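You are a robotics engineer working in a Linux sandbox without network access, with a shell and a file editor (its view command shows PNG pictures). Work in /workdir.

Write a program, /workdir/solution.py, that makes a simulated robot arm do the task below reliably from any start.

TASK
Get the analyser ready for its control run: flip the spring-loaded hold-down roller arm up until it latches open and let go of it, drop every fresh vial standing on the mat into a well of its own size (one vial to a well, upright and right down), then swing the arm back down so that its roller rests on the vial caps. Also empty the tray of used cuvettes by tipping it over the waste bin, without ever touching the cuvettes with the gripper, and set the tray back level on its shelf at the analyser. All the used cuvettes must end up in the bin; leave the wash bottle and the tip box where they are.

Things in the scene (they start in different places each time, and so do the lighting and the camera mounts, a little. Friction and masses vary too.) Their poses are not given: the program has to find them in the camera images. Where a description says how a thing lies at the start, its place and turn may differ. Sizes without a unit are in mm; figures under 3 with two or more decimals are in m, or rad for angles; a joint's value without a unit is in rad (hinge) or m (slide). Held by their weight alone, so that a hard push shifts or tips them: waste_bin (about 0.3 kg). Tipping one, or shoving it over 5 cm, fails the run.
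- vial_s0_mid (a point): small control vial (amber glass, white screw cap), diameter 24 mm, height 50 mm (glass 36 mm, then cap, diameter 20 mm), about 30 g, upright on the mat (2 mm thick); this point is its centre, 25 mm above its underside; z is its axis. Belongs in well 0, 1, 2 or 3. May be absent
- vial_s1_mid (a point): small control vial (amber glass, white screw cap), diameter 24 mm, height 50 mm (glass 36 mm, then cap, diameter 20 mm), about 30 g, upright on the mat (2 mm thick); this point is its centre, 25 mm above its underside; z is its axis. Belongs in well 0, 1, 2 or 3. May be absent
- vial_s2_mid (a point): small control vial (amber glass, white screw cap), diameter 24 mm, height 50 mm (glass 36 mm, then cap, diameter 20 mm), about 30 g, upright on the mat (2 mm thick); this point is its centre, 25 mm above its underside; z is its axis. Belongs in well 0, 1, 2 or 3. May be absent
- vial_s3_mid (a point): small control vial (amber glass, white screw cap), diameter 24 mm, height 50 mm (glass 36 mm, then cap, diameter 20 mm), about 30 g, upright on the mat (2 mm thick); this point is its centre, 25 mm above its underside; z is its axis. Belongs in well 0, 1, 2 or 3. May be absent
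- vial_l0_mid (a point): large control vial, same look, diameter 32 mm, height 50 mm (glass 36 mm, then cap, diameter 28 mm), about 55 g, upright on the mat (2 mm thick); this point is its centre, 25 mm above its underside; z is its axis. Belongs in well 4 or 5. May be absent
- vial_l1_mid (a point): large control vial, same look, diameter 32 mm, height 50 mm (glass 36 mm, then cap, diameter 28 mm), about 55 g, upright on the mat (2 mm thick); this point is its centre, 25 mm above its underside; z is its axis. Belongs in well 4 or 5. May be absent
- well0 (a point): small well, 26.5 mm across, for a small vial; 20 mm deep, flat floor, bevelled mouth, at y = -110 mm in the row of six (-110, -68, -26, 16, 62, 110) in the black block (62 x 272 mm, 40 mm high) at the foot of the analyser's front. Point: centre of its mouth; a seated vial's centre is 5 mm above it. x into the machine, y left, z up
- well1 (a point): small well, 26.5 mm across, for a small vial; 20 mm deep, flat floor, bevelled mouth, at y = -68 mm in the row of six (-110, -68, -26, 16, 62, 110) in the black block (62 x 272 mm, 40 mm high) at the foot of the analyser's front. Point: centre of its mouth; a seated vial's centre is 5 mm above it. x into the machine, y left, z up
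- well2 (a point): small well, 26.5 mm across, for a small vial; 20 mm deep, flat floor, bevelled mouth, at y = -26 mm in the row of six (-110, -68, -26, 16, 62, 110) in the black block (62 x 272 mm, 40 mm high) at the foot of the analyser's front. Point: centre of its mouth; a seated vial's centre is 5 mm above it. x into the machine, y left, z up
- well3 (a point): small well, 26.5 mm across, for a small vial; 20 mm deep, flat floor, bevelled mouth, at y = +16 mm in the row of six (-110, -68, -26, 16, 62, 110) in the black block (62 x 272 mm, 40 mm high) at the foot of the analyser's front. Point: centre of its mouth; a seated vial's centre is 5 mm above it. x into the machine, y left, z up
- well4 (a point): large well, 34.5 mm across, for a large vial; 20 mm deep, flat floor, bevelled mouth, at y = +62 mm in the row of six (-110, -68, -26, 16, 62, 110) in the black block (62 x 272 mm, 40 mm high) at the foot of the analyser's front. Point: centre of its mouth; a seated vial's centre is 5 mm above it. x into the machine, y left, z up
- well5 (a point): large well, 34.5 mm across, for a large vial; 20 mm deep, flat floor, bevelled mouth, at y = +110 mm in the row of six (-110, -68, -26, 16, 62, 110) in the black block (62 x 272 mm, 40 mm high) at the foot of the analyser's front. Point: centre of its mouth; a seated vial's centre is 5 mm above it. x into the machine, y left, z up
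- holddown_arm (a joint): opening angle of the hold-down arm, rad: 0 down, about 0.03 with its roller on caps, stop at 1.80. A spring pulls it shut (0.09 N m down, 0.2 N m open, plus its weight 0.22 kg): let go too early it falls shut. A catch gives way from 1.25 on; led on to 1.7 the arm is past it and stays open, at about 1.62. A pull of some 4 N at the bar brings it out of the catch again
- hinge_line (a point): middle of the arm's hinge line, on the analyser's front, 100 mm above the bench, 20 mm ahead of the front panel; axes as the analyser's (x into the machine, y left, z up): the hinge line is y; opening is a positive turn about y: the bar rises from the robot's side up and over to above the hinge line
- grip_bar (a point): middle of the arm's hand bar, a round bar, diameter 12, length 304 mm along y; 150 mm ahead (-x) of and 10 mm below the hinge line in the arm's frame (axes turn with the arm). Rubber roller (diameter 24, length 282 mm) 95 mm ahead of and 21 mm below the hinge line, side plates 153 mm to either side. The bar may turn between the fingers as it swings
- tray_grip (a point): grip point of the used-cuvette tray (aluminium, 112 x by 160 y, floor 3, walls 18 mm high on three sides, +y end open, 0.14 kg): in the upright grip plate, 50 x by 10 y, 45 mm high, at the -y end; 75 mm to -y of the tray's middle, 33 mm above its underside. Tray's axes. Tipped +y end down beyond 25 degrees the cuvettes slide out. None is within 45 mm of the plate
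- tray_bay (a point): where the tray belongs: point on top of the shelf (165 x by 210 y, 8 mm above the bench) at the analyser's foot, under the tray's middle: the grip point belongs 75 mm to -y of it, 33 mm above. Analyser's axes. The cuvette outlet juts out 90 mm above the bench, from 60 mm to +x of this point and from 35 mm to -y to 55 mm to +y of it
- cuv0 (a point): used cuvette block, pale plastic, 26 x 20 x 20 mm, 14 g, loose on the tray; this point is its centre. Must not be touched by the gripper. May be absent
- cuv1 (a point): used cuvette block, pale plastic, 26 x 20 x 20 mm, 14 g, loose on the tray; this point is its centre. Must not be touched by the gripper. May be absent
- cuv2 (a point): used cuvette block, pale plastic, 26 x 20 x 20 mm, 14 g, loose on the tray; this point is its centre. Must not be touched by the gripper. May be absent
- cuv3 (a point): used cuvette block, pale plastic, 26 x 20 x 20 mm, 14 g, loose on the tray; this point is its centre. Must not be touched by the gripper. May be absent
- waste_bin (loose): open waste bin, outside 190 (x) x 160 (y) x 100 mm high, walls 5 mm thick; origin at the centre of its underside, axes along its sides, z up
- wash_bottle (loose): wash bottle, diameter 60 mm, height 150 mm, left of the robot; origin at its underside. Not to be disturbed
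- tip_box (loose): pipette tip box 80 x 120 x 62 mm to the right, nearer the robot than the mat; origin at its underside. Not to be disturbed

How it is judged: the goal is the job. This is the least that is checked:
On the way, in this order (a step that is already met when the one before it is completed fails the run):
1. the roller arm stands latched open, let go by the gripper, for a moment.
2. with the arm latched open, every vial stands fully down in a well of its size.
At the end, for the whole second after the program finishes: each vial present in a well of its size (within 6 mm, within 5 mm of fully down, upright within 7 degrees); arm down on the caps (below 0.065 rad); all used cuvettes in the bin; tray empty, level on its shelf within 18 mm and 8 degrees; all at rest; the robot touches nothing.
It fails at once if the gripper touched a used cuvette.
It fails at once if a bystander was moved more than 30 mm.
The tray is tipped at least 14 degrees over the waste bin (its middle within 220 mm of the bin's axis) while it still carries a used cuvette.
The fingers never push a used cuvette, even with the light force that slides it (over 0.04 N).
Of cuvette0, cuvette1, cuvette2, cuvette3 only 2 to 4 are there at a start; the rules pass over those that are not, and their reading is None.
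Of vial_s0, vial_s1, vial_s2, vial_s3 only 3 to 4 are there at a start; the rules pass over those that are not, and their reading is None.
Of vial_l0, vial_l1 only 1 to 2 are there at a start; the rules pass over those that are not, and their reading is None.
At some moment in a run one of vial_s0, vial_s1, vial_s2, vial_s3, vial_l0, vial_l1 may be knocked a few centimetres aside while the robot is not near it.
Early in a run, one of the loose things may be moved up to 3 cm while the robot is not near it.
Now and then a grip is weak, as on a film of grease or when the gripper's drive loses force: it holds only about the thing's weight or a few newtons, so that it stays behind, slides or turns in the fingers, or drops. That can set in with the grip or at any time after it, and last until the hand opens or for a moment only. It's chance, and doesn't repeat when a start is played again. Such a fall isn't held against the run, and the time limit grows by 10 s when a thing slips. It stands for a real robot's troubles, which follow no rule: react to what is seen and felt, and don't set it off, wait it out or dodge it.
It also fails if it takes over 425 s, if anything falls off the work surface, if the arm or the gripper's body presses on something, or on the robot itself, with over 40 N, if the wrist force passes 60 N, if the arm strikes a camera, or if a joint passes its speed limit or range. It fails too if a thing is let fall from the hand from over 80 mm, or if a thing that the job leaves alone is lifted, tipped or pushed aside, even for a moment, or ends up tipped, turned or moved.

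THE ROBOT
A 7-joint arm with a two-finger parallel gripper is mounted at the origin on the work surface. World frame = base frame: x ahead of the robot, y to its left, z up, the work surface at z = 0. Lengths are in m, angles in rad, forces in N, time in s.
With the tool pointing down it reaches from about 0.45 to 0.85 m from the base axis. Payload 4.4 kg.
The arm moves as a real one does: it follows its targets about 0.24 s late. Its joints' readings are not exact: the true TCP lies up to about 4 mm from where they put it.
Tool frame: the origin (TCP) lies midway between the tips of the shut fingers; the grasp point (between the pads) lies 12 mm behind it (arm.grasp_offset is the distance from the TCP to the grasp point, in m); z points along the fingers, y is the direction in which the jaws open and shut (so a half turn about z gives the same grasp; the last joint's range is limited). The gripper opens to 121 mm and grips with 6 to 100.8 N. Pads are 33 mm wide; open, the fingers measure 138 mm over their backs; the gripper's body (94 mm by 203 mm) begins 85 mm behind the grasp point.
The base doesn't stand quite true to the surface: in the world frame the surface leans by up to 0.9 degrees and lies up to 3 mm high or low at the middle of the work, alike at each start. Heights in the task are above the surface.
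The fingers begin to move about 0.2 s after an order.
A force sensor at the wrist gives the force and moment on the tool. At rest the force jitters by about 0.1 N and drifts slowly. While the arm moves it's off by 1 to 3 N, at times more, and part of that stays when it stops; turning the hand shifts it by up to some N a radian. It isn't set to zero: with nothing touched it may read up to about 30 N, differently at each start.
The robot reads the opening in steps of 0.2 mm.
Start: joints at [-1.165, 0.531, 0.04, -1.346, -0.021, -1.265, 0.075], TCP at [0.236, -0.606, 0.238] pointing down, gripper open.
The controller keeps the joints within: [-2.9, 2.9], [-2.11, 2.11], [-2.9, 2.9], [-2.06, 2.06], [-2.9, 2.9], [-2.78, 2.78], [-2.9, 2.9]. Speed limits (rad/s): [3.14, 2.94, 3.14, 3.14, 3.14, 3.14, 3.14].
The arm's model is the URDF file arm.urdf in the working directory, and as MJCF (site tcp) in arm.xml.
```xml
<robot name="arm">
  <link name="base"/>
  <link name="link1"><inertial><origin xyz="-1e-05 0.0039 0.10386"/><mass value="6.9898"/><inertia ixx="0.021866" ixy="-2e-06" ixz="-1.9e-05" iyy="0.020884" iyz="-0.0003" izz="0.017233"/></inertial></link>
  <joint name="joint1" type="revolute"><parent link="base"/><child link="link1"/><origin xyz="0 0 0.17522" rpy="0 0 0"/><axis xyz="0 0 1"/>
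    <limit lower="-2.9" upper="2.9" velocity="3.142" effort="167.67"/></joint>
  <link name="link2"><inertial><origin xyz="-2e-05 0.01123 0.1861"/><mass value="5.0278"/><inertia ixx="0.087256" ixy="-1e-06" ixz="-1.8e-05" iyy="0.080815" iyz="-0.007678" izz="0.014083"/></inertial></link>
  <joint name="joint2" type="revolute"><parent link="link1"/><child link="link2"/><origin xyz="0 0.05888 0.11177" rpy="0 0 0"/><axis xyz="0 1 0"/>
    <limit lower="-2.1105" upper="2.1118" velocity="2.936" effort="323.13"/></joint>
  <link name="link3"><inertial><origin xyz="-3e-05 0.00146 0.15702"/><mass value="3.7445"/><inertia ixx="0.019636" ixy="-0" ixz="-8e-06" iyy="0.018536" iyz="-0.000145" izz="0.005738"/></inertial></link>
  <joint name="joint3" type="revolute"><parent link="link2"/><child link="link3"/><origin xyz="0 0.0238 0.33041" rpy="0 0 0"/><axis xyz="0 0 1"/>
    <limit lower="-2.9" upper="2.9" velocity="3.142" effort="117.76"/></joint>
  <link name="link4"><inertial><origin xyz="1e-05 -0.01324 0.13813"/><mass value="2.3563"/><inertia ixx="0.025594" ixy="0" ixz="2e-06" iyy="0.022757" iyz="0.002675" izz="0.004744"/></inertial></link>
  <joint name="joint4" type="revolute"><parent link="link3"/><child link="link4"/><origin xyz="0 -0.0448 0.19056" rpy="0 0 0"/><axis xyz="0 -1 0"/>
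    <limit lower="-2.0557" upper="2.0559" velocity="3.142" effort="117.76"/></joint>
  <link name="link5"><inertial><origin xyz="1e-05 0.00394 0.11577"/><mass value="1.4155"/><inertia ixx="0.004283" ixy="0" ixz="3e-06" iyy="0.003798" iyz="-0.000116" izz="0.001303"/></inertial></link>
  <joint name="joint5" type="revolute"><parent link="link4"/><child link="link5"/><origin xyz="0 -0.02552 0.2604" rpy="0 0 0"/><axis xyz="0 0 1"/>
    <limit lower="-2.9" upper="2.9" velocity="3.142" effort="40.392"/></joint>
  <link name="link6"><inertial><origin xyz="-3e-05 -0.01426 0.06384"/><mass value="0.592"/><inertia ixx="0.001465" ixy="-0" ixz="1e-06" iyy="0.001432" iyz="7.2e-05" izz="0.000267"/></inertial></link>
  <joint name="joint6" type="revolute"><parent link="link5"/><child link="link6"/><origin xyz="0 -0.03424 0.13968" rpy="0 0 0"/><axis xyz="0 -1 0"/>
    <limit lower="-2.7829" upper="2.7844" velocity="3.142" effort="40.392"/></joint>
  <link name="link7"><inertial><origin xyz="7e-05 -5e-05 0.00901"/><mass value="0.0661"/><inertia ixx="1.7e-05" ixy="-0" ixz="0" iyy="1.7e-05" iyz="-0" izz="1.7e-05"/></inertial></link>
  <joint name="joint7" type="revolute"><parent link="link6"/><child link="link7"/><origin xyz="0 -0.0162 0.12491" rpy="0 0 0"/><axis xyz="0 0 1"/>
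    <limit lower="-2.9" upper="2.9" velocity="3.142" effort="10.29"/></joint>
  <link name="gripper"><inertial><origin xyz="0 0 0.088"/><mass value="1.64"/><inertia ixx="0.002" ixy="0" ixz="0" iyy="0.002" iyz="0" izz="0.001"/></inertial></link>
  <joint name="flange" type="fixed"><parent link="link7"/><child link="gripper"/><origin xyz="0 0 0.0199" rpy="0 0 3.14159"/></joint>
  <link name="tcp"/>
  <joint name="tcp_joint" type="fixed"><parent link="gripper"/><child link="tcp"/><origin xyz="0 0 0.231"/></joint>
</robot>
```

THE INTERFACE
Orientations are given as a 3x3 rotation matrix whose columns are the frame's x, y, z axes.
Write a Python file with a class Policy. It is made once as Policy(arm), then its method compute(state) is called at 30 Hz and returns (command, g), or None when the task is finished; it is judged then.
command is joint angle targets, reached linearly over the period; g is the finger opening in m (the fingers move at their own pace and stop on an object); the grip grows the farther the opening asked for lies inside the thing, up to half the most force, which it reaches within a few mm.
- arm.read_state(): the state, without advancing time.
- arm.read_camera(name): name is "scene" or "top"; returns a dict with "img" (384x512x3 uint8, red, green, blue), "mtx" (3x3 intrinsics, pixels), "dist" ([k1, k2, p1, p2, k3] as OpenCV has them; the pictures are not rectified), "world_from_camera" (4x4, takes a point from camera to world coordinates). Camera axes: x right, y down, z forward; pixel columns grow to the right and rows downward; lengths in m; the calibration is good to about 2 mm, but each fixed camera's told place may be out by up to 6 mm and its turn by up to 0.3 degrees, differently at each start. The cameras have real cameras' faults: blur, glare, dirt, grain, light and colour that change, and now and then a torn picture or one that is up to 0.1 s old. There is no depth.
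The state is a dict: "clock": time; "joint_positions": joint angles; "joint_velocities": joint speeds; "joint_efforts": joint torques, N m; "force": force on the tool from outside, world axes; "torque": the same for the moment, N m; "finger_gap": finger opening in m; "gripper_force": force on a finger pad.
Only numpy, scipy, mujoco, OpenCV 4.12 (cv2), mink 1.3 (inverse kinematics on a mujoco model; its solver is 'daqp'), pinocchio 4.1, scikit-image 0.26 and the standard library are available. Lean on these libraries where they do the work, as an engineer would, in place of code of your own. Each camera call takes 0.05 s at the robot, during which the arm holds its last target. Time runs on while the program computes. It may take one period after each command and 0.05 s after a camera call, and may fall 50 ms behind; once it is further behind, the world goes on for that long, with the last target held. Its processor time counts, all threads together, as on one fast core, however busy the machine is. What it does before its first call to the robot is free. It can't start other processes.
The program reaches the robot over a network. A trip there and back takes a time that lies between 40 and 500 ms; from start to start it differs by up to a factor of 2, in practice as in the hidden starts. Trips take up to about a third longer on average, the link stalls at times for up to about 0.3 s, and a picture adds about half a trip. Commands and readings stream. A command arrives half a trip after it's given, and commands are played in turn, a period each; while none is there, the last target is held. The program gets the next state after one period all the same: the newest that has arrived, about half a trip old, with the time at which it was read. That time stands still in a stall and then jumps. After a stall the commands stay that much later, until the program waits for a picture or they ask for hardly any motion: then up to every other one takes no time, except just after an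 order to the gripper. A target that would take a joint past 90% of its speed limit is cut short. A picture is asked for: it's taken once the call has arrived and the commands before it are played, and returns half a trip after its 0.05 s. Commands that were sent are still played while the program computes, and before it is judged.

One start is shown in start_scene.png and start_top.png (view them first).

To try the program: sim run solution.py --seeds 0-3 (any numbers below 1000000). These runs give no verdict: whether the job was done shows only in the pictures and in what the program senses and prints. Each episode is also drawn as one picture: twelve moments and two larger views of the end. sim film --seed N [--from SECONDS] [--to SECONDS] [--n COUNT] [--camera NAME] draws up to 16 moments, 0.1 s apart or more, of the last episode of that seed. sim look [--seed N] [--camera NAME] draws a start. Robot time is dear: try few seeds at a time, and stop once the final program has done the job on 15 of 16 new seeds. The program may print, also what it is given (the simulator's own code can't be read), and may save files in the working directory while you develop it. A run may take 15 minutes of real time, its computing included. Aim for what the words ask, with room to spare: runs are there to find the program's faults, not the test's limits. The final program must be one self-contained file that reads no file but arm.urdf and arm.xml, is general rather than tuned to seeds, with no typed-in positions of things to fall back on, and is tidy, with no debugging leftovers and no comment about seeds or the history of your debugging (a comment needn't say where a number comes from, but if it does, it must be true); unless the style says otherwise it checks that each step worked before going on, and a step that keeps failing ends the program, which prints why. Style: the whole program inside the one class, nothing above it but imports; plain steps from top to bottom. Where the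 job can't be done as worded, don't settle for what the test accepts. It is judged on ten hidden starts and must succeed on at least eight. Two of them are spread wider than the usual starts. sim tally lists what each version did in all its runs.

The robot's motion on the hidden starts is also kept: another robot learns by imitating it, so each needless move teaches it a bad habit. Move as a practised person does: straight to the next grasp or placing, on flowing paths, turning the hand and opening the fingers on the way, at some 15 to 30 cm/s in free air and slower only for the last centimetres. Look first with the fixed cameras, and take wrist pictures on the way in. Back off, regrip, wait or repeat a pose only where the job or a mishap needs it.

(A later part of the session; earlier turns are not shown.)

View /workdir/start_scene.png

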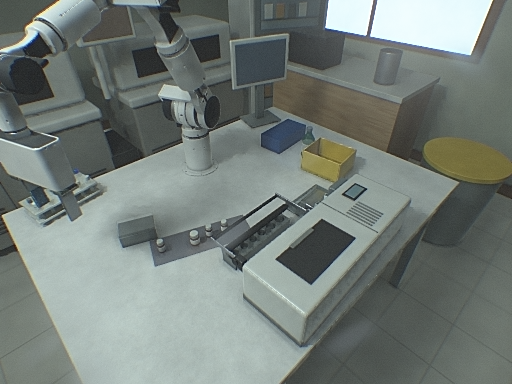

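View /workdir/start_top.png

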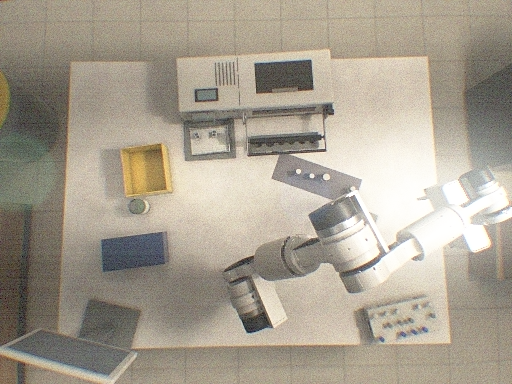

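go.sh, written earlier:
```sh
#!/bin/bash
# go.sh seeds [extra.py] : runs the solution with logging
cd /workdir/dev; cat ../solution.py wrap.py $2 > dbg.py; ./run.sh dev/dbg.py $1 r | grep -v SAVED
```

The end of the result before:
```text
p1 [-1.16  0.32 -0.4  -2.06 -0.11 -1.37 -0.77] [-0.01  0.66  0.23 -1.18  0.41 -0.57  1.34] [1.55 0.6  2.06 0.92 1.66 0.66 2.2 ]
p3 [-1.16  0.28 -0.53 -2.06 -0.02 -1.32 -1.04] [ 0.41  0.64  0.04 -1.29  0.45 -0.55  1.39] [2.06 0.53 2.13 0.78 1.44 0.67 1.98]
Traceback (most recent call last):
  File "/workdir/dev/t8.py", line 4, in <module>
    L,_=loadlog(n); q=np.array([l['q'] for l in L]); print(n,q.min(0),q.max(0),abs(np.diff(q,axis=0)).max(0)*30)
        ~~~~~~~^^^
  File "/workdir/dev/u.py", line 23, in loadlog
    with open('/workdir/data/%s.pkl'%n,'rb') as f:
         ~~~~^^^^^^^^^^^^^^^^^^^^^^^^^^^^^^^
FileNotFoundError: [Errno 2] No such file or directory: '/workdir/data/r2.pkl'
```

```bash
cd /workdir/dev; sed -i "s/('p1','p3','r2')/()/" t8.py; python t8.py
```

```text
10.0 [-0.19  0.46  0.01 -1.37 -0.01 -1.3   1.05] [-58.66   0.07 274.35] [ 10.53  -1.93 237.81]
10.2 [-0.26  0.4   0.08 -1.55 -0.04 -1.19  0.82] [-99.54   0.54 243.62] [  7.82  -1.43 256.23]
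10.4 [-0.33  0.35  0.15 -1.72 -0.07 -1.06  0.58] [-137.84    1.11  205.56] [-20.18  -1.18 272.45]
10.6 [-0.4   0.33  0.2  -1.88 -0.09 -0.94  0.34] [-176.14    1.67  167.5 ] [-60.42  -1.77 268.76]
10.8 [-0.44  0.32  0.23 -2.02 -0.1  -0.81  0.09] [-214.44    2.23  129.43] [-100.52   -1.41  240.13]
11.0 [-0.25  0.38 -0.04 -2.06  0.01 -0.71 -0.29] [-250.86    2.77   92.46] [-140.79   -1.07  201.85]
11.2 [-0.05  0.47 -0.32 -2.06  0.24 -0.64 -0.6 ] [-263.14    2.95   69.39] [-180.63   -0.78  162.23]
11.4 [-0.03  0.51 -0.36 -2.06  0.3  -0.61 -0.67] [-263.18    2.95   53.36] [-216.19    0.8   125.51]
11.6 [-0.02  0.56 -0.39 -2.06  0.37 -0.58 -0.73] [-263.18    2.95   37.38] [-244.28    3.43   93.81]
11.8 [-0.01  0.59 -0.4  -2.06  0.41 -0.57 -0.77] [-263.18    2.95   26.72] [-259.59    3.36   67.94]
12.1 [-0.01  0.59 -0.4  -2.06  0.41 -0.57 -0.77] [-263.18    2.95   26.  ] [-260.85    2.44   51.3 ]
12.2 [-0.01  0.59 -0.4  -2.06  0.41 -0.57 -0.77] [-263.18    2.95   26.  ] [-261.37    1.76   36.44]
12.4 [-0.01  0.59 -0.4  -2.06  0.41 -0.57 -0.77] [-263.18    2.95   26.  ] [-262.28    1.2    29.39]
12.6 [-0.01  0.59 -0.4  -2.06  0.41 -0.57 -0.77] [-263.18    2.95   26.  ] [-262.07    0.7    27.18]
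13.7 [-0.01  0.58 -0.4  -2.06  0.4  -0.57 -0.76] [-263.18    2.95   28.77] [-262.1     0.56   26.78]
13.9 [-0.03  0.51 -0.36 -2.06  0.29 -0.62 -0.66] [-263.18    2.95   56.  ] [-262.08    0.54   26.81]
14.1 [-0.11  0.41 -0.24 -2.05  0.14 -0.68 -0.51] [-259.04    3.27   89.23] [-262.1     0.5    26.85]
14.3 [-0.16  0.42 -0.13 -1.98  0.07 -0.74 -0.4 ] [-218.32    6.41   98.  ] [-262.82    0.72   36.07]
14.5 [-0.16  0.48 -0.07 -1.87  0.04 -0.79 -0.33] [-164.48   10.56   98.  ] [-261.44    2.12   66.81]
14.7 [-0.16  0.54 -0.04 -1.75  0.02 -0.84 -0.28] [-112.75   14.55   97.37] [-248.41    4.17   89.  ]
14.9 [-0.16  0.57 -0.02 -1.72  0.01 -0.84 -0.25] [-93.99  15.99  86.95] [-209.84    5.69   96.66]
15.1 [-0.16  0.59 -0.01 -1.73  0.   -0.81 -0.25] [-93.9   16.    71.54] [-161.07    8.94   98.03]
15.3 [-0.17  0.61 -0.01 -1.74 -0.   -0.79 -0.25] [-93.9   16.    60.23] [-114.28   11.94   94.41]
15.5 [-0.17  0.62 -0.   -1.75 -0.   -0.77 -0.24] [-93.9   16.    50.85] [-100.48   14.38   84.64]
15.7 [-0.17  0.62 -0.   -1.75 -0.01 -0.76 -0.24] [-93.9   16.    48.01] [-94.86  13.91  71.93]
15.9 [-0.17  0.62 -0.   -1.75 -0.01 -0.76 -0.24] [-93.9  16.   48. ] [-92.77  11.58  62.4 ]
0 0.479 [ 0.46 -0.13] bar 0.534; 1 0.432 [ 0.4  -0.16] bar 0.537; 2 0.457 [ 0.45 -0.05] bar 0.524; 3 0.436 [ 0.43 -0.09] bar 0.504; 4 0.445 [ 0.43 -0.1 ] bar 0.501; 5 0.423 [ 0.41 -0.09] bar 0.534; 6 0.453 [ 0.42 -0.18] bar 0.500; 7 0.441 [ 0.42 -0.14] bar 0.524; 8 0.487 [ 0.42 -0.25] bar 0.507; 9 0.459 [ 0.42 -0.19] bar 0.554; 10 0.503 [ 0.48 -0.16] bar 0.542; 11 0.421 [ 0.39 -0.17] bar 0.513; 12 0.433 [ 0.43 -0.06] bar 0.515; 13 0.463 [ 0.46 -0.05] bar 0.550; 14 0.447 [ 0.39 -0.22] bar 0.556; 15 0.428 [ 0.41 -0.11] bar 0.523;
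```

```bash
cd /workdir/dev; cat > t9.py <<'E'
import mujoco,numpy as np
from scipy.optimize import least_squares
np.set_printoptions(precision=2,suppress=True)
m=mujoco.MjModel.from_xml_path('../arm.xml'); d=mujoco.MjData(m)
def fk(q): d.qpos[:]=q; mujoco.mj_kinematics(m,d); return d.site_xpos[0].copy(),d.site_xmat[0].reshape(3,3)[:,2].copy()
for q3 in (.4,0,-.2,-.4,-.5,-.6,-.7,-.8,-1,-1.2):
    def r(v):
        p,z=fk([0,v[0],q3,-2.03,v[1],v[2],0]); return np.r_[p[2]-.026,z[:2]]
    v=least_squares(r,[.6,.2,-.6]).x; p,_=fk([0,v[0],q3,-2.03,v[1],v[2],0]); print(q3,v,'r %.3f az %.2f'%(np.hypot(*p[:2]),np.arctan2(p[1],p[0])),'elbow',d.xpos[4])
E
python t9.py
```

```text
0.4 [ 0.53 -0.34 -0.64] r 0.525 az 0.22 elbow [0.28 0.04 0.73]
0 [ 0.53 -0.   -0.58] r 0.485 az -0.08 elbow [0.26 0.04 0.74]
-0.2 [ 0.55  0.19 -0.58] r 0.463 az -0.23 elbow [0.27 0.04 0.73]
-0.4 [ 0.59  0.4  -0.59] r 0.442 az -0.37 elbow [0.28 0.04 0.73]
-0.5 [ 0.62  0.51 -0.61] r 0.432 az -0.44 elbow [0.29 0.04 0.72]
-0.6 [ 0.66  0.62 -0.64] r 0.423 az -0.50 elbow [0.3  0.05 0.71]
-0.7 [ 0.7   0.73 -0.67] r 0.414 az -0.56 elbow [0.31 0.05 0.7 ]
-0.8 [ 0.75  0.83 -0.72] r 0.406 az -0.62 elbow [0.33 0.05 0.69]
-1 [ 0.88  1.03 -0.86] r 0.394 az -0.70 elbow [0.38 0.06 0.65]
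-1.2 [ 1.05  1.21 -1.04] r 0.386 az -0.75 elbow [0.43 0.07 0.58]
```

```bash
cd /workdir/dev; cat > ed.py <<'E'
import re
PATH='/workdir/solution.py'
class Ed:
    def __enter__(e): e.s=open(PATH).read(); return e
    def __exit__(e,t,*a):
        if t is None: open(PATH,'w').write(e.s)
    def rep(e,a,b):
        assert a in e.s,a; e.s=e.s.replace(a,b)
    def fn(e,name,text):
        m=re.search(r'(    @staticmethod\n)?    def %s\(.*?(?=\n    (def |@static|# ---)|\Z)'%name,e.s,re.S); assert m,name
        e.s=e.s[:m.start()]+text.strip('\n')+('\n' if text.strip() else '')+e.s[m.end()+(0 if text.strip() else 1):]
E
python - <<'E'
from ed import Ed
with Ed() as e:
    e.rep('''    A hand pose is [x, y, z, yaw, roll, pitch, finger gap] of the TCP. With all three angles zero
    the fingers point down and the jaws move along y.''','''    A hand pose is [x, y, z, yaw, roll, pitch, finger gap, swivel] of the TCP. With its three angles
    zero the fingers point down and the jaws move along y. The swivel swings the elbow to the left,
    which lets the hand come nearer to the robot's base.''')
    e.rep('''        self.elbow_up = mink.PostureTask(model, [0, 0, 0.02, 0, 0, 0, 0], gain=0.05)
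        self.elbow_up.set_target(np.zeros(7))
''','''        self.elbow = mink.PostureTask(model, [0, 0, 0.02, 0, 0, 0, 0])
''')
    e.rep("self.elbow_up]","self.elbow]")
    e.rep("        for _ in range(2):\n            velocity","        self.elbow.set_target(np.array([0, 0, -pose[7], 0, 0, 0, 0]))\n        for _ in range(2):\n            velocity")
    e.rep('''        self.arm_angle = 0.0
''','''        self.swivel = 0.0
        self.arm_angle = 0.0
''')
    e.rep('''    FOCAL_ERROR = 0.0036
''','''    FOCAL_ERROR = 0.0036
    BODY_SEEN_AT = np.array([0, -0.0016, 0])        # where the gripper's body shows, from where it is
''')
    e.fn('pose','''
    def pose(self, tcp, gap, yaw=0.0, roll=0.0, pitch=0.0):
        return np.array([*tcp, yaw, roll, pitch, gap, self.swivel])
''')
    e.fn('raised','''
    @staticmethod
    def raised(pose, by):
        return pose + by * np.eye(8)[2]

    @staticmethod
    def with_gap(pose, gap):
        return np.r_[pose[:6], gap, pose[7]]
''')
    e.rep("np.r_[self.hand[:6], gap]","self.with_gap(self.hand, gap)")
    e.rep("np.r_[change, 0, 0, 0, 0]","np.r_[change, np.zeros(5)]")
    e.rep('''        tcp, axes = self.hand_frame(self.state["joint_positions"])
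        self.ordered.update(self.state["joint_positions"])
        self.hand = np.r_[tcp, Rotation.from_matrix(axes * [1, -1, -1]).as_euler("ZXY"), self.state["finger_gap"]]
        self.note_vials(views[1])
''','''        joints = self.state["joint_positions"]
        tcp, axes = self.hand_frame(joints)
        self.ordered.update(joints)
        self.hand = np.r_[tcp, Rotation.from_matrix(axes * [1, -1, -1]).as_euler("ZXY"), self.state["finger_gap"], -joints[2]]
        self.list_vials(views[1])
''')
    e.rep("                self.note_vials(self.picture(\"top\"))\n                self.note_vials(view)\n","                self.list_vials(self.picture(\"top\"), view)\n")
    e.rep('''            self.sight_hand(self.picture("scene"), bar_x=start[0])
''','''            view = self.picture("scene")
            self.feel_bar(start[0])
            self.sight_hand(view)
''')
    e.fn('load_vials','''
    def load_vials(self):
        """Takes the vials from left to right, which keeps the rest in the scene camera's view."""
        top = self.on_arm(self.BAR, self.LATCHED)
        way_out = [(self.raised(self.hand, 0.04), self.BRISK),
                   (self.pose(top + [-0.06, 0, 0.03], self.hand[6], yaw=-1.3), self.FAST)]
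        wanted, mishaps = max(len(self.vials), 4), 0
        while len(self.WELLS) - len(self.free_wells) < wanted:
            if self.vials and (yield from self.load_a_vial(way_out)):
                way_out = [(self.raised(self.hand, 0.04), self.BRISK)]
                continue
            mishaps += 1
            if mishaps > 2 * self.TRIES:
                raise self.GiveUp("not every vial could be put into a well")
            yield from self.take_stock()
            wanted = max(wanted, len(self.WELLS) - len(self.free_wells) + len(self.vials))
            way_out = []
''')
    e.fn('load_a_vial','''
    def load_a_vial(self, way_out):
        """Moves the next vial into a well; false after a mishap."""
        vial = max(self.vials, key=lambda vial: (vial["just_seen"], vial["place"][1]))
        if not vial["just_seen"]:
            yield from self.move(*way_out, (self.pose([*vial["place"], 0.095], vial["size"] + 0.012), self.FAST))
            way_out = []
            self.confirm_vials(self.picture("scene"))
            if not vial["just_seen"] and vial["doubts"] < 1:
                print("A vial is not seen where it stood.")
                return False

        # While the hand's offset across the jaws is unsure, it comes down a little to one side.
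        unsure = self.offset_cov[1, 1] > 0.0008 ** 2
        grasp = self.vial_grasp(vial, aside=0.003 if unsure else 0)
        yield from self.move(*way_out, (self.raised(grasp, 0.055), self.FAST), (grasp, self.NEAR))
        self.vials = [other for other in self.vials if other is not vial]
        unloaded = self.state["force"]
        if unsure:
            yield from self.feel_vial(vial)
        if not (yield from self.grip(vial["size"])):
            print("The fingers did not get hold of the vial.")
            yield from self.release(grasp[6])
            return False
        tcp, axes = self.hand_frame(self.state["joint_positions"])
        in_hand = (vial["place"] - tcp[:2]) @ axes[:2, 0]

        well = max(y for y, size in self.free_wells.items() if size == vial["size"])
        mouth = self.pose([self.ROW_X - in_hand, well, self.BLOCK_TOP + self.GRIP_HEIGHT], self.hand[6])
        lifted = self.raised(self.hand, 0.072)
        yield from self.move((lifted, self.BRISK), (self.raised(mouth, 0.034), self.FAST),
                             (self.raised(mouth, 0.005), self.NEAR), (self.raised(mouth, -0.016), self.SLOW),
                             until=self.hand_is_empty)
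        yield from self.settle()
        if self.hand_is_empty():
            print("The vial slipped from the fingers.")
            return False
        push = (self.state["force"] - unloaded) @ self.axes
        if push[2] > 8:
            print("The vial met the rim of the well.")
            return False
        wall = self.hand_frame(self.state["joint_positions"])[0][1]

        yield from self.release(vial["size"] + 0.006)
        if abs(push[1]) > 3.5:
            self.correct_hand([0, 1, 0], well - np.sign(push[1]) * 0.0013 - wall, 0.0005)
        del self.free_wells[well]
        if self.vials:
            self.confirm_vials(self.picture("scene"))
        return True
''')
    e.fn('vial_grasp','''
    def vial_grasp(self, vial, aside):
        """The grasp on the glass that turns the hand least while the fingers clear the neighbours."""
        gap = vial["size"] + 0.011 + 2 * aside
        others = [(other["place"], other["size"] / 2) for other in self.vials if other is not vial]
        others += [((self.ROW_X - 0.031, y), 0) for y in np.linspace(-0.136, 0.136, 28)]
        places, radii = map(np.array, zip(*others))

        def merit(yaw):
            local = abs((places - vial["place"]) @ self.turned(yaw)[:2, :2] - [0, aside])
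            room = np.linalg.norm(np.maximum(local - [0.0165, gap / 2 + 0.0085], 0), axis=1) - radii
            return min(room.min(), 0.004) - 0.001 * abs(yaw)

        yaw = max(np.radians(np.arange(-90, 91, 10)), key=merit)
        return self.pose([*vial["place"], self.MAT_TOP + self.GRIP_HEIGHT] + aside * self.turned(yaw)[:, 1], gap, yaw=yaw)
''')
    e.fn('enough_loaded','')
    e.fn('survey','''
    def take_stock(self):
        """After a mishap: moves aside and sees afresh which vials stand where."""
        clear = self.raised(self.hand, max(0.12 - self.hand[2], 0))
        yield from self.move((clear, self.BRISK), (self.pose([-0.16, 0.24, 0.19], 0.04), self.FAST))
        yield from self.settle()
        self.vials = []
        self.list_vials(self.picture("top"), self.picture("scene"))
        for vial in self.vials:
            vial["just_seen"], vial["doubts"] = False, 1
''')
    e.rep("self.NEAR * 1.8","self.BRISK")
    e.rep("FAST, SWING, NEAR, SLOW = 0.27, 0.15, 0.10, 0.05 ","FAST, BRISK, NEAR, SLOW = 0.27, 0.16, 0.08, 0.045")
    e.rep("self.SWING","self.BRISK")
    e.rep('''        for _ in range(self.TRIES):
            start = at_bar(self.LATCHED''','''        self.swivel = 0.0
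        for _ in range(self.TRIES):
            start = at_bar(self.LATCHED''')
    e.fn('empty_tray','''
    def empty_tray(self):
        """Tips the tray over the bin and sets it back, until it is seen empty and in its bay."""
        full = None
        for tries_left in range(self.TRIES, -1, -1):
            view, tray = self.look_for(self.find_tray, "the tray")
            contrast = self.cuvette_contrast(view, tray)
            empty = full is not None and contrast < 0.62 * full
            full = full or contrast
            if empty and np.linalg.norm(tray[:2] - self.BAY[:2]) < 0.010 and abs(tray[2]) < 0.09:
                return
            if not tries_left:
                raise self.GiveUp("the tray does not get empty and back into its bay")
            pour = [] if empty else self.pouring_poses(self.look_for(self.find_bin, "the waste bin", view)[1])
            yield from self.carry_tray(tray, pour)
            yield from self.release(self.TRAY_OPENING)
            clear = self.raised(self.hand, max(0.14 - self.hand[2], 0))
            yield from self.move((clear, self.FAST), (self.pose([-0.13, 0.06, 0.17], self.TRAY_OPENING), self.FAST))
            yield from self.hold(0.3)

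    def carry_tray(self, tray, pour):
        """Takes the tray by its plate, goes through the pouring poses and sets it down in its bay."""
        def way_up(place, yaw):
            # The tray is drawn out from under the cuvette outlet before it rises.
            return [self.tray_hold(place - [out, 0], height, yaw) for out, height in ((0, 0.022), (0.035, 0.055), (0.035, 0.135))]

        grasp = self.with_gap(self.tray_hold(tray[:2], self.BAY[2], tray[2]), self.TRAY_OPENING)
        clear = self.raised(self.hand, max(0.13 - self.hand[2], 0))
        yield from self.move((clear, self.BRISK), (self.raised(grasp, 0.125), self.FAST),
                             (self.raised(grasp, 0.04), self.FAST), (grasp, self.NEAR))
        if not (yield from self.grip(0.010, squeeze=0.010 - self.TRAY_SHUT)):
            print("The fingers did not get hold of the tray.")
            return
        up, down = way_up(tray[:2], tray[2]), way_up(self.BAY[:2], 0)[::-1]
        if pour:
            yield from self.move(*zip(up + pour, (self.NEAR, self.BRISK, self.BRISK, self.FAST, self.NEAR, self.NEAR)), until=self.hand_is_empty)
            yield from self.hold(0.5, until=self.hand_is_empty)
            way_back = [(pose, self.FAST) for pose in pour[1::-1] + down[:2]]
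        else:
            way_back = [(up[0], self.NEAR)]
        yield from self.move(*way_back, (down[2], self.BRISK), (self.tray_hold(self.BAY[:2], self.BAY[2], 0), self.SLOW), until=self.hand_is_empty)
        if self.hand_is_empty():
            print("The tray slipped from the fingers.")

    def pouring_poses(self, bin_middle):
        """The tray tipping about its open end over the bin, turned as far as the arm's reach asks."""
        for yaw in np.arange(0, 0.9, 0.1):
            lip = bin_middle - 0.025 * self.turned(yaw)[:2, 1]
            poses = [self.tray_hold(lip, height, yaw, tilt, lip=True) for height, tilt in ((0.17, 0), (0.135, 0.4), (0.11, 0.8))]
            wrists = [pose[:3] + Rotation.from_euler("ZXY", pose[3:6]).apply([0, 0, 0.376]) for pose in poses]
            reach = np.linalg.norm(self.origin + wrists @ self.axes.T - [0, 0, 0.287], axis=1)
            if reach.min() > 0.505 and reach.max() < 0.87:
                return poses
        raise self.GiveUp("the waste bin is out of reach")

    def look_for(self, find, what, view=None):
        """A top picture, and what `find` finds in it."""
        for _ in range(self.TRIES):
            view = view or self.picture("top")
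            found = find(view)
            if found is not None:
                return view, found
            view = None
        raise self.GiveUp(f"the top camera does not show {what}")
''')
    e.fn('tray_hold','''
    def tray_hold(self, place, height, yaw, tilt=0.0, lip=False):
        """The hand pose that holds the underside of the tray's middle, or of its open end, at a place."""
        fingertips = np.array([-0.002, -0.155 if lip else -0.075, 0.017])
        tcp = [*place, height] + Rotation.from_euler("ZX", [yaw, -tilt]).apply(fingertips)
        return self.pose(tcp, self.TRAY_SHUT, yaw=yaw, roll=-tilt)
''')
    e.rep("    GRIP_HEIGHT =","    TRAY_SHUT, TRAY_OPENING = 0.005, 0.036\n    GRIP_HEIGHT =")
    e.rep("self.hand = np.r_[self.hand[:6], width - squeeze]","self.hand = self.with_gap(self.hand, width - squeeze)")
    e.rep("        yield from self.hold(0.07)\n","        yield from self.hold(0.07, until=lambda: self.hand[6] < width)\n")
    e.fn('correct_hand','''
    def correct_hand(self, directions, misses, accuracy):
        """Kalman update of the hand's offset: along these directions it lies `misses` from where it was taken to be."""
        slopes, misses = np.atleast_2d(directions) / accuracy, np.atleast_1d(misses) / accuracy
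        self.offset_cov = np.linalg.inv(np.linalg.inv(self.offset_cov + np.eye(3) * 0.0007 ** 2) + slopes.T @ slopes)
        change = self.offset_cov @ slopes.T @ misses
        self.offset = self.offset + change
        self.hand = self.hand + np.r_[change, np.zeros(5)]
''')
    e.fn('feel_bar','''
    def feel_bar(self, bar_x):
        """Shut on the bar, the fingers pull the yielding robot arm to the bar's true x."""
        tcp, _ = self.hand_frame(self.state["joint_positions"])
        self.correct_hand([1, 0, 0], bar_x - tcp[0], 0.0004)

    def feel_vial(self, vial):
        """Shuts the fingers slowly: the gap at the first touch tells how far aside the hand stands."""
        free = self.hand[6]
        for tick in range(60):
            gap = self.state["finger_gap"]
            if self.state["gripper_force"] > 0.01:
                tcp, axes = self.hand_frame(self.state["joint_positions"])
                aside = ((gap + free) / 2 - vial["size"]) / 2
                jaws = -axes[:, 1]
                self.correct_hand(jaws, aside - (tcp[:2] - vial["place"]) @ jaws[:2], 0.0004 + (free - gap) / 6)
                return
            free = min(free, gap)
            yield self.order(self.with_gap(self.hand, max(self.hand[6] - 0.0013 * (tick > 2), vial["size"] - self.SQUEEZE)))
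''')
    e.rep("squeeze=0.001)","squeeze=SQUEEZE)")
    e.rep("    GRIP_HEIGHT =","    SQUEEZE = 0.001                                 # grips with about 15 N\n    GRIP_HEIGHT =")
    e.fn('sight_hand','''
    def sight_hand(self, view):
        """Corrects the hand's offset by the upright edges and the near rim of the gripper's body."""
        tcp, axes = self.hand_frame(view["joints"])
        half, corner, rim = np.array([0.0318, 0.1021]), 0.007, -0.2302
        eye = ((view["place"] - tcp) @ axes)[:2]
        x, y = near = np.sign(eye)
        parts = [self.line((x * half[0], -0.085, rim), (x * half[0], 0.085, rim), 14, x),
                 self.line((-0.018, y * half[1], rim), (0.018, y * half[1], rim), 4, -y)]
        for middle in near * (half - corner) * [[1, -1], [-1, 1]]:
            across = (eye - middle)[::-1] * [-1, 1] / np.linalg.norm(eye - middle)
            side = np.sign(across @ middle)
            edge = middle + side * corner * across
            parts.append(self.line((*edge, -0.135), (*edge, -0.22), 10, side))
        body = np.vstack(parts)
        places, directions = body[:, :3] @ axes.T + tcp + self.BODY_SEEN_AT, body[:, 3:6] @ axes.T
        here, normals = self.edge_normals(view, places, directions)
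        slopes = np.transpose([((self.project(view, places + 0.001 * way) - here) * normals).sum(1) / 0.001 for way in np.eye(3)])
        change, accuracy = np.zeros(3), 2.0
        for reach, tolerance in ((4, 2), (2, 1), (1.5, 0.6)):
            pixels, _, weights = self.find_edges(view, places + change, directions, body[:, 6], reach)
            misses = ((pixels - here) * normals).sum(1)
            for _ in range(4):
                trust = weights / (1 + ((misses - slopes @ change) / tolerance) ** 2)
                weighted = slopes.T * (trust / accuracy) ** 2
                change = np.linalg.solve(weighted @ slopes + np.linalg.inv(self.offset_cov), weighted @ misses)
        self.dbg = trust.mean()
        if trust.mean() > 0.35:
            self.correct_hand(slopes * trust[:, None], misses * trust, accuracy)
''')
    e.fn('note_vials','''
    def list_vials(self, top, scene=None):
        """Brings the list of vials to be loaded up to date, and swivels the elbow for the nearest.

        The top camera is the more exact. Where it cannot see, the older list and the scene camera fill in.
        """
        def is_new(place, apart):
            return all(np.linalg.norm(place - vial["place"]) > apart for vial in self.vials)

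        older = self.vials
        self.vials = [dict(cap, just_seen=True, doubts=0) for cap in self.find_caps(top) if cap["sure"]]
        for vial in older:
            if is_new(vial["place"], 0.02) and not self.visible(top, np.array([[*vial["place"], 0.052]]))[0]:
                self.vials.append(dict(vial, just_seen=False))
        if scene:
            for cap in self.confirm_vials(scene):
                if cap["sure"] and is_new(cap["place"], 0.045):
                    self.vials.append(dict(cap, just_seen=True, doubts=0))
        for vial in self.vials:
            radius = np.hypot(*(self.origin + self.axes @ [*vial["place"], 0])[:2])
            if radius < 0.385:
                raise self.GiveUp("a vial stands too near the robot's base")
            self.swivel = max(self.swivel, 0.35, np.interp(radius, [0.385, 0.41, 0.44, 0.5], [1.25, 0.85, 0.52, 0]))

    def confirm_vials(self, scene):
        """Marks the vials that a scene picture shows in their places; returns all the caps in it."""
        caps = self.find_caps(scene)
        for vial in self.vials:
            vial["just_seen"] = any(np.linalg.norm(cap["place"] - vial["place"]) < 0.0055 for cap in caps)
        return caps
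''')
    e.rep('''                sure = white > 0.9 * bench and (banded or (quality > 0.85 and white > bench))''','''                sure = banded and white > 0.9 * bench and self.visible(view, np.vstack([middle, bands[:, 2]])).all()''')
    e.fn('count_cuvettes','''
    def cuvette_contrast(self, view, tray):
        """How dark the darkest small spot on the tray is. The cells in a cuvette's top are such spots."""
        xs, ys = np.arange(-0.044, 0.045, 0.002), np.arange(-0.05, 0.071, 0.002)
        grid = np.dstack(np.broadcast_arrays(xs[:, None], ys, 0.031)) @ self.turned(tray[2]).T + [*tray[:2], 0]
        plan = cv2.GaussianBlur(np.log(self.sample(view["grey"], self.project(view, grid)) + 12), (0, 0), 0.8)
        return cv2.morphologyEx(plan, cv2.MORPH_BLACKHAT, np.ones((7, 7)))[2:-2, 2:-2].max()
''')
    e.rep("The yellow bin's (x, y, yaw), or None.","The yellow bin's middle, or None.")
    e.rep("return np.r_[corners.mean(0), (np.arctan2(long[1], long[0]) + np.pi / 4) % (np.pi / 2) - np.pi / 4]","return corners.mean(0)")
s=open('wrap.py').read()
a=s.index("    def note_vials"); b=s.index("    def grip")
s=s[:a]+'''    def show(s,n): s.say(n,' '.join('%s(%.0f,%.0f)%s'%('L' if x['size']>.03 else 's',*x['place']*1e3,'' if x['just_seen'] else '?') for x in s.vials))
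    def list_vials(s,*v):
        super().list_vials(*v); s.show('list sw %.2f'%s.swivel)
    def confirm_vials(s,v):
        r=super().confirm_vials(v)
        if not all(x['just_seen'] for x in s.vials): s.show('conf')
        return r
    def correct_hand(s,d,m,a):
        super().correct_hand(d,m,a); s.say('  corr',s.offset*1e3,np.sqrt(np.diag(s.offset_cov))*1e3,'acc %.1f'%(a*1e3) if a<1 else 'trust %.2f'%s.dbg)
    def cuvette_contrast(s,v,t):
        r=super().cuvette_contrast(v,t); s.say('tray',(t-[*s.BAY[:2],0])*1e3,'score %.2f contrast %.2f'%(s.dbg,r)); return r
    def pouring_poses(s,b):
        r=super().pouring_poses(b); s.say('bin',b,'yaw %.1f'%r[0][3],np.array(s.dbg)*1e3); return r
    def grip(s,*a,**k):
        s.f0=s.state['force']; s.peak=0
        r=yield from super().grip(*a,**k)
        if not r or abs(abs(s.hand[3])-.785)<.6: s.say('grip',r,'gap %.1f f %.1f yaw %.2f'%(s.state['finger_gap']*1e3,s.state['gripper_force'],s.hand[3]))
        return r
    def order(s,p):
        if hasattr(s,'f0'): s.peak=max(s.peak,np.linalg.norm(s.state['force']-s.f0))
        return super().order(p)
    def release(s,*a,**k):
        s.say('release peak %.0f F'%s.peak,(s.state['force']-s.f0).round(1),'gap %.1f f %.1f'%(s.state['finger_gap']*1e3,s.state['gripper_force']))
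        yield from super().release(*a,**k)
'''
a=s.index("    def sight_hand"); b=s.index("    def see_arm"); s=s[:a]+s[b:]
s=s.replace("s.say('angle %.2f'%a)","s.say('angle %.2f'%a,np.array(s.dbg))")
open('wrap.py','w').write(s)
E
./go.sh 0,1,3,5
```

```text
seed 0: ran (70.54 s, 0.73 s of it while the program computed)
  peaks (forces smoothed over 0.04 s; joint_speed as a share of its limit): {'wrist_N': 23.54, 'joint_speed': 0.49}
  printed:
    0.9 list sw 0.35 s(-200,-71) s(-198,35) L(-190,-237) s(-189,-127) L(-185,-18) s(-179,-182)
    5.6   corr [0.98 0.   0.  ] [0.4  4.06 4.06] acc 0.4
    5.6   corr [0.99 1.29 0.42] [0.79 2.12 2.62] trust 0.60
    7.6 release peak 25 F [-7.1  5.2  6.5] gap 11.7 f 29.3
    8.8 angle 1.64 [-0.07  0.56]
    9.3 list sw 0.35 s(-200,-70) s(-198,35) L(-190,-238) s(-189,-127) L(-185,-18) s(-180,-182)
    12.8   corr [ 0.91  2.69 -0.44] [1.05 0.61 2.37] acc 0.6
    15.6 release peak 3 F [ 0.1 -0.2 -0.4] gap 23.4 f 18.1
    16.5 conf s(-200,-70) L(-190,-238) s(-189,-127) L(-185,-18)? s(-180,-182)
    21.7 release peak 6 F [-0.2 -0.2 -1.2] gap 23.4 f 17.5
    22.8 conf L(-190,-238) s(-189,-127) L(-185,-18)? s(-180,-182)
    28.3 release peak 6 F [-0.  -0.4 -1.4] gap 23.4 f 17.7
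    29.3 conf L(-190,-238) L(-185,-18)? s(-180,-182)
    34.7 release peak 8 F [ 0.3 -0.5  0.3] gap 23.4 f 17.8
    35.6 conf L(-190,-238) L(-185,-18)?
    41.8 release peak 7 F [-0.3  0.2 -0.4] gap 31.4 f 19.3
    48.1 release peak 8 F [-0.5  0.7 -0.5] gap 31.4 f 18.5
    52.2   corr [ 0.61  2.7  -0.46] [0.38 0.93 2.47] acc 0.4
    54.4 release peak 15 F [-1.8 -0.3 -2.3] gap 11.2 f 9.6
    55.6 angle 0.04 [ 0.71 -0.06]
    56.1 tray [-1.   4.5 31. ] score 0.90 contrast 0.48
    56.1 bin [-0.29  0.61] yaw 0.0 [189.85 150.05]
    66.2 release peak 4 F [-0.4 -1.9 -1.3] gap 9.9 f 50.4
    69.1 tray [  1.5  -1.5 -24. ] score 0.91 contrast 0.08
    Done.
seed 1: ran (57.53 s, 0.57 s of it while the program computed)
  peaks (forces smoothed over 0.04 s; joint_speed as a share of its limit): {'wrist_N': 17.77, 'joint_speed': 0.51}
  printed:
    0.8 list sw 0.60 s(-269,-168) s(-266,-215) L(-266,-111) s(-263,3)
    5.4   corr [-1.66  0.    0.  ] [0.4  4.06 4.06] acc 0.4
    5.4   corr [-1.58  3.59  2.42] [0.79 2.7  2.82] trust 0.47
    7.4 release peak 14 F [-7.7  4.6  5.6] gap 11.2 f 8.2
    8.5 angle 1.62 [0.03 0.15]
    9.0 list sw 0.60 s(-269,-167) s(-265,-215) L(-266,-111) s(-263,3)
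    12.5   corr [-1.69  6.27  0.91] [1.05 0.76 2.47] acc 0.8
    15.5 release peak 3 F [ 0.1 -0.1 -0.7] gap 23.4 f 19.4
    22.3 release peak 18 F [7.2 0.3 1.2] gap 31.4 f 20.9
    29.4 release peak 9 F [-0.1  0.  -0.3] gap 23.4 f 18.9
    36.1 release peak 7 F [-0.4  0.4 -0.7] gap 23.4 f 19.1
    40.1   corr [-2.1   6.27  0.9 ] [0.38 1.03 2.57] acc 0.4
    42.4 release peak 13 F [ 0.5  1.3 -2. ] gap 11.2 f 8.4
    43.4 angle -0.02 [ 0.39 -0.11]
    43.9 tray [-6.  0. -4.] score 0.81 contrast 0.49
    43.9 bin [-0.25  0.53] yaw 0.0 [186.52 148.2 ]
    53.2 release peak 6 F [ 2.1 -1.1 -2.8] gap 9.9 f 50.4
    56.0 tray [  0.5  -1.5 -12. ] score 0.87 contrast 0.04
    Done.
seed 3: ran (69.23 s, 0.97 s of it while the program computed)
  peaks (forces smoothed over 0.04 s; joint_speed as a share of its limit): {'wrist_N': 16.65, 'joint_speed': 0.46}
  printed:
    0.7 list sw 0.57 s(-220,-154) s(-203,-103) L(-202,-43) s(-203,62) s(-194,6) L(-190,117)
    5.4   corr [-1.15  0.    0.  ] [0.4  4.06 4.06] acc 0.4
    5.4   corr [-1.13  1.45  0.64] [0.79 2.53 2.46] trust 0.58
    7.4 release peak 9 F [-5.7  1.9 -7.1] gap 11.2 f 15.3
    8.5 angle 1.62 [-0.03  0.65]
    8.9 list sw 0.57 s(-220,-154) s(-203,-103) L(-202,-43) s(-203,62) s(-194,6) L(-190,117)
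    12.4   corr [-1.21  3.62 -0.56] [1.05 0.59 2.14] acc 0.6
    15.2 release peak 3 F [ 0.1  0.  -0.3] gap 31.4 f 19.2
    16.0 conf s(-220,-154)? s(-203,-103) L(-202,-43)? s(-203,62)? s(-194,6)?
    21.5 release peak 18 F [ 2.2 -0.4  0.4] gap 23.4 f 18.2
    22.4 conf s(-220,-154)? L(-202,-43)? s(-203,62)? s(-194,6)?
    28.4 release peak 7 F [-0.6 -0.5 -0.8] gap 23.4 f 17.1
    29.3 conf s(-220,-154)? L(-202,-43)? s(-194,6)?
    35.3 release peak 7 F [ 0.2  0.2 -0.4] gap 23.4 f 17.2
    36.1 conf s(-220,-154) L(-202,-43)?
    41.3 release peak 7 F [-0.1 -0.3 -0.2] gap 23.4 f 17.8
    42.1 conf L(-202,-43)?
    48.3 release peak 7 F [ 0.6 -0.1 -0. ] gap 31.4 f 18.6
    52.3   corr [-1.64  3.63 -0.59] [0.38 0.92 2.24] acc 0.4
    54.5 release peak 14 F [-1.   3.4 -2.1] gap 11.2 f 8.0
    55.6 angle 0.04 [ 0.81 -0.04]
    56.0 tray [ -7.    0.5 -31. ] score 0.96 contrast 0.45
    56.0 bin [-0.07  0.52] yaw 0.0 [187.22 153.54]
    64.8 release peak 7 F [ 0.  -0.2 -2.5] gap 9.9 f 50.4
    67.8 tray [ -1.   0. -12.] score 0.96 contrast 0.04
    Done.
seed 5: ran (68.85 s, 0.97 s of it while the program computed)
  peaks (forces smoothed over 0.04 s; joint_speed as a share of its limit): {'wrist_N': 16.76, 'joint_speed': 0.52}
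  printed:
    0.9 list sw 0.71 L(-251,7) s(-250,63) s(-232,-106) s(-231,-51) s(-218,-214)
    5.6   corr [0.02 0.   0.  ] [0.4  4.06 4.06] acc 0.4
    5.6   corr [0.03 1.33 0.78] [0.79 2.44 2.6 ] trust 0.53
    7.6 release peak 11 F [-3.7  2.2 -9.7] gap 11.4 f 17.7
    8.7 angle 1.62 [-0.03  1.24]
    9.2 list sw 0.71 L(-251,7) s(-250,63) s(-232,-105) s(-231,-51) s(-218,-215)
    12.6   corr [-0.07  3.62 -0.38] [1.05 0.61 2.38] acc 0.6
    15.6 release peak 3 F [ 0.   0.6 -1.1] gap 23.4 f 18.3
    21.9 release peak 8 F [ 1.6 -0.9 -1. ] gap 31.4 f 18.6
    28.1 release peak 7 F [-0.3 -0.4 -0.3] gap 23.4 f 17.5
    34.2 release peak 7 F [ 0.3 -0.8  0.2] gap 23.4 f 17.8
    40.8 release peak 5 F [ 0.4 -0.  -0.6] gap 23.4 f 18.3
    44.7   corr [-0.5   3.63 -0.42] [0.38 0.93 2.48] acc 0.4
    46.9 release peak 13 F [-1.4  1.3 -1.7] gap 11.2 f 8.4
    48.1 angle 0.03 [ 0.86 -0.16]
    48.6 tray [ -9.  -1. -46.] score 0.80 contrast 0.43
    48.6 bin [-0.27  0.57] yaw 0.0 [189.35 149.42]
    The tray slipped from the fingers.
    53.0 release peak 7 F [ 0.2 -0.3 -0.3] gap 5.2 f 0.0
    55.4 tray [ -9.  -4. -54.] score 0.82 contrast 0.46
    55.4 bin [-0.27  0.57] yaw 0.0 [189.63 149.46]
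    64.5 release peak 7 F [ 1.4  0.6 -0.8] gap 9.9 f 50.4
    67.4 tray [  2.5  -1.  -23. ] score 0.91 contrast 0.08
    Done.
seed 0 drawn, picture: /workdir/pics/film_29_0.png
seed 1 drawn, picture: /workdir/pics/film_29_1.png
seed 3 drawn, picture: /workdir/pics/film_29_3.png
seed 5 drawn, picture: /workdir/pics/film_29_5.png
4 run
```

```bash
cd /workdir/dev; cat > t10.py <<'E'
from off import *
P=policy(); ims=[]
for n,idx in (('r3',(3,5,6,7)),('r0',(3,5,6,-3)),('r1',(3,5,6,-3))):
    p,V,L=replay(P,n)
    for i in idx:
        w=V[i]; u=p.project(w,np.array([-.15,-.03,.05])).round().astype(int); o=u-[75,55]
        im=cv2.resize(w['img'][o[1]:o[1]+100,o[0]:o[0]+130],None,fx=3.3,fy=3.3,interpolation=cv2.INTER_CUBIC); im*=125/im.mean()
        for v in w['rec']['vials']:
            c=(p.project(w,np.r_[v['place'],.052])-o+.5)*3.3; cv2.circle(im,tuple(c.round().astype(int)),2,(255,0,0),-1)
        for v in p.find_caps(w):
            c=(p.project(w,np.r_[v['place'],.052])-o+.5)*3.3; cv2.circle(im,tuple(c.round().astype(int)),14,(0,255,0) if v['sure'] else (0,0,255),1)
        ims.append(im)
save('m',np.vstack([np.hstack(ims[i:i+4]) for i in (0,4,8)]))
E
python t10.py; python pl.py r5 50.3 53 3
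```

View /workdir/pics/m.png

```text
50.33 move [-78.9 230.2 104.6  36. ] p [-105.1  141.2  144.2] gap 39.7 gf 0.0 F [0. 0. 0.] T [0.0, 0.0, 0.0]
50.42 move [-78.9 230.2  79.8  36. ] p [-98.1 163.8 146.1] gap 38.8 gf 0.0 F [-0.7 -3.2  2.4] T [-0.02, -0.03, 0.06]
50.48 move [-78.9 230.2  62.6  36. ] p [-94.  176.9 147.2] gap 38.3 gf 0.0 F [-1.1 -0.6 -0. ] T [-0.0, -0.02, 0.09]
50.62 move [-78.9 230.2  52.7  36. ] p [-85.5 204.1 145.7] gap 37.0 gf 0.0 F [-1.1 -0.2  2.5] T [0.09, -0.11, 0.15]
50.73 move [-78.9 230.2  44.7  36. ] p [-81.3 218.8 134.9] gap 36.3 gf 0.0 F [-0.8 -0.9  2.8] T [0.08, -0.05, 0.2]
50.80 move [-78.9 230.2  36.7  36. ] p [-78.8 224.5 122.1] gap 36.0 gf 0.0 F [ 1.3 -0.7  2.7] T [0.06, -0.07, 0.2]
50.88 move [-78.9 230.2  29.7  36. ] p [-78.  227.8 104.6] gap 36.0 gf 0.0 F [-0.  -2.1  1.3] T [0.03, -0.06, 0.21]
51.00 move [-78.9 230.2  25.8  36. ] p [-78.2 229.5  81.5] gap 36.0 gf 0.0 F [-0.2 -1.7  0.3] T [-0.0, -0.02, 0.21]
51.12 move [-78.9 230.2  25.   36. ] p [-78.2 230.   63.5] gap 36.0 gf 0.0 F [-1.3 -2.1  1.3] T [-0.01, -0.06, 0.19]
51.20 hold [-78.9 230.2  25.   36. ] p [-78.2 230.   55.3] gap 36.0 gf 0.0 F [-1.1 -2.4  0.3] T [-0.01, -0.05, 0.21]
51.33 hold [-78.9 230.2  25.    5. ] p [-78.3 230.1  43.5] gap 36.0 gf 0.0 F [-1.  -0.4  0.9] T [-0.02, -0.04, 0.21]
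51.42 hold [-78.9 230.2  25.    5. ] p [-78.6 230.   35.6] gap 36.0 gf 0.0 F [-0.9 -1.1 -0.5] T [-0.02, -0.04, 0.2]
51.49 hold [-78.9 230.2  25.    5. ] p [-78.8 230.   31.6] gap 36.0 gf 0.0 F [-0.4 -1.1 -0.1] T [-0.02, -0.06, 0.2]
51.62 hold [-78.9 230.2  25.    5. ] p [-79.  230.1  27.4] gap 36.0 gf 0.0 F [-0.4 -1.3  1. ] T [-0.01, -0.04, 0.2]
51.68 hold [-78.9 230.2  25.    5. ] p [-78.9 230.2  26.7] gap 36.0 gf 0.0 F [-0.6 -1.4  1.1] T [-0.01, -0.04, 0.19]
51.81 hold [-78.9 230.2  25.    5. ] p [-78.7 230.4  25.9] gap 28.2 gf 0.0 F [-0.5 -1.6  0.8] T [-0.02, -0.04, 0.19]
51.92 hold [-78.9 230.2  25.    5. ] p [-78.8 230.5  25.6] gap 10.5 gf 0.0 F [-0.4 -1.3  1. ] T [0.02, -0.07, 0.19]
52.02 move [-78.9 230.2  25.5   5. ] p [-78.7 230.4  25.6] gap 9.9 gf 50.3 F [-0.8 -1.2  5.2] T [-0.08, 0.09, 0.21]
52.10 move [-79.  230.2  28.9   5. ] p [-78.7 230.4  25.6] gap 9.9 gf 50.3 F [-1.4 -1.4  6.7] T [-0.05, 0.15, 0.2]
52.23 move [-80.5 230.2  36.1   5. ] p [-78.8 230.4  25.1] gap 10.0 gf 3.9 F [-0.6 -1.4  1.3] T [0.03, -0.07, 0.21]
52.27 move [-86.8 230.2  45.7   5. ] p [-78.9 230.3  25. ] gap 10.0 gf 3.8 F [-0.5 -1.4  1.1] T [0.02, -0.07, 0.2]
52.40 move [-97.4 230.2  56.4   5. ] p [-78.9 230.2  24.9] gap 10.0 gf 3.7 F [-0.6 -1.4  1.2] T [0.01, -0.03, 0.21]
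52.52 move [-107.5  230.2   68.     5. ] p [-79.  230.2  25. ] gap 10.0 gf 3.7 F [-0.1 -1.7  0.3] T [-0.0, -0.12, 0.22]
52.62 move [-112.9  230.2   81.7    5. ] p [-80.2 229.8  27. ] gap 10.0 gf 3.7 F [-1.1 -1.8 -0.8] T [-0.01, -0.05, 0.2]
52.72 move [-113.9  230.2   97.2    5. ] p [-81.1 229.6  32.9] gap 10.0 gf 3.7 F [ 0.7 -0.9 -0.6] T [0.01, -0.14, 0.21]
52.83 move [-113.9  230.2  113.2    5. ] p [-85.6 229.3  42.3] gap 10.0 gf 3.7 F [-0.2 -1.3  0.4] T [0.0, -0.15, 0.2]
52.90 move [-114.   230.2  129.2    5. ] p [-91.5 229.4  49.9] gap 9.9 gf 3.7 F [-0.4 -0.8  0.7] T [0.04, -0.11, 0.2]
```

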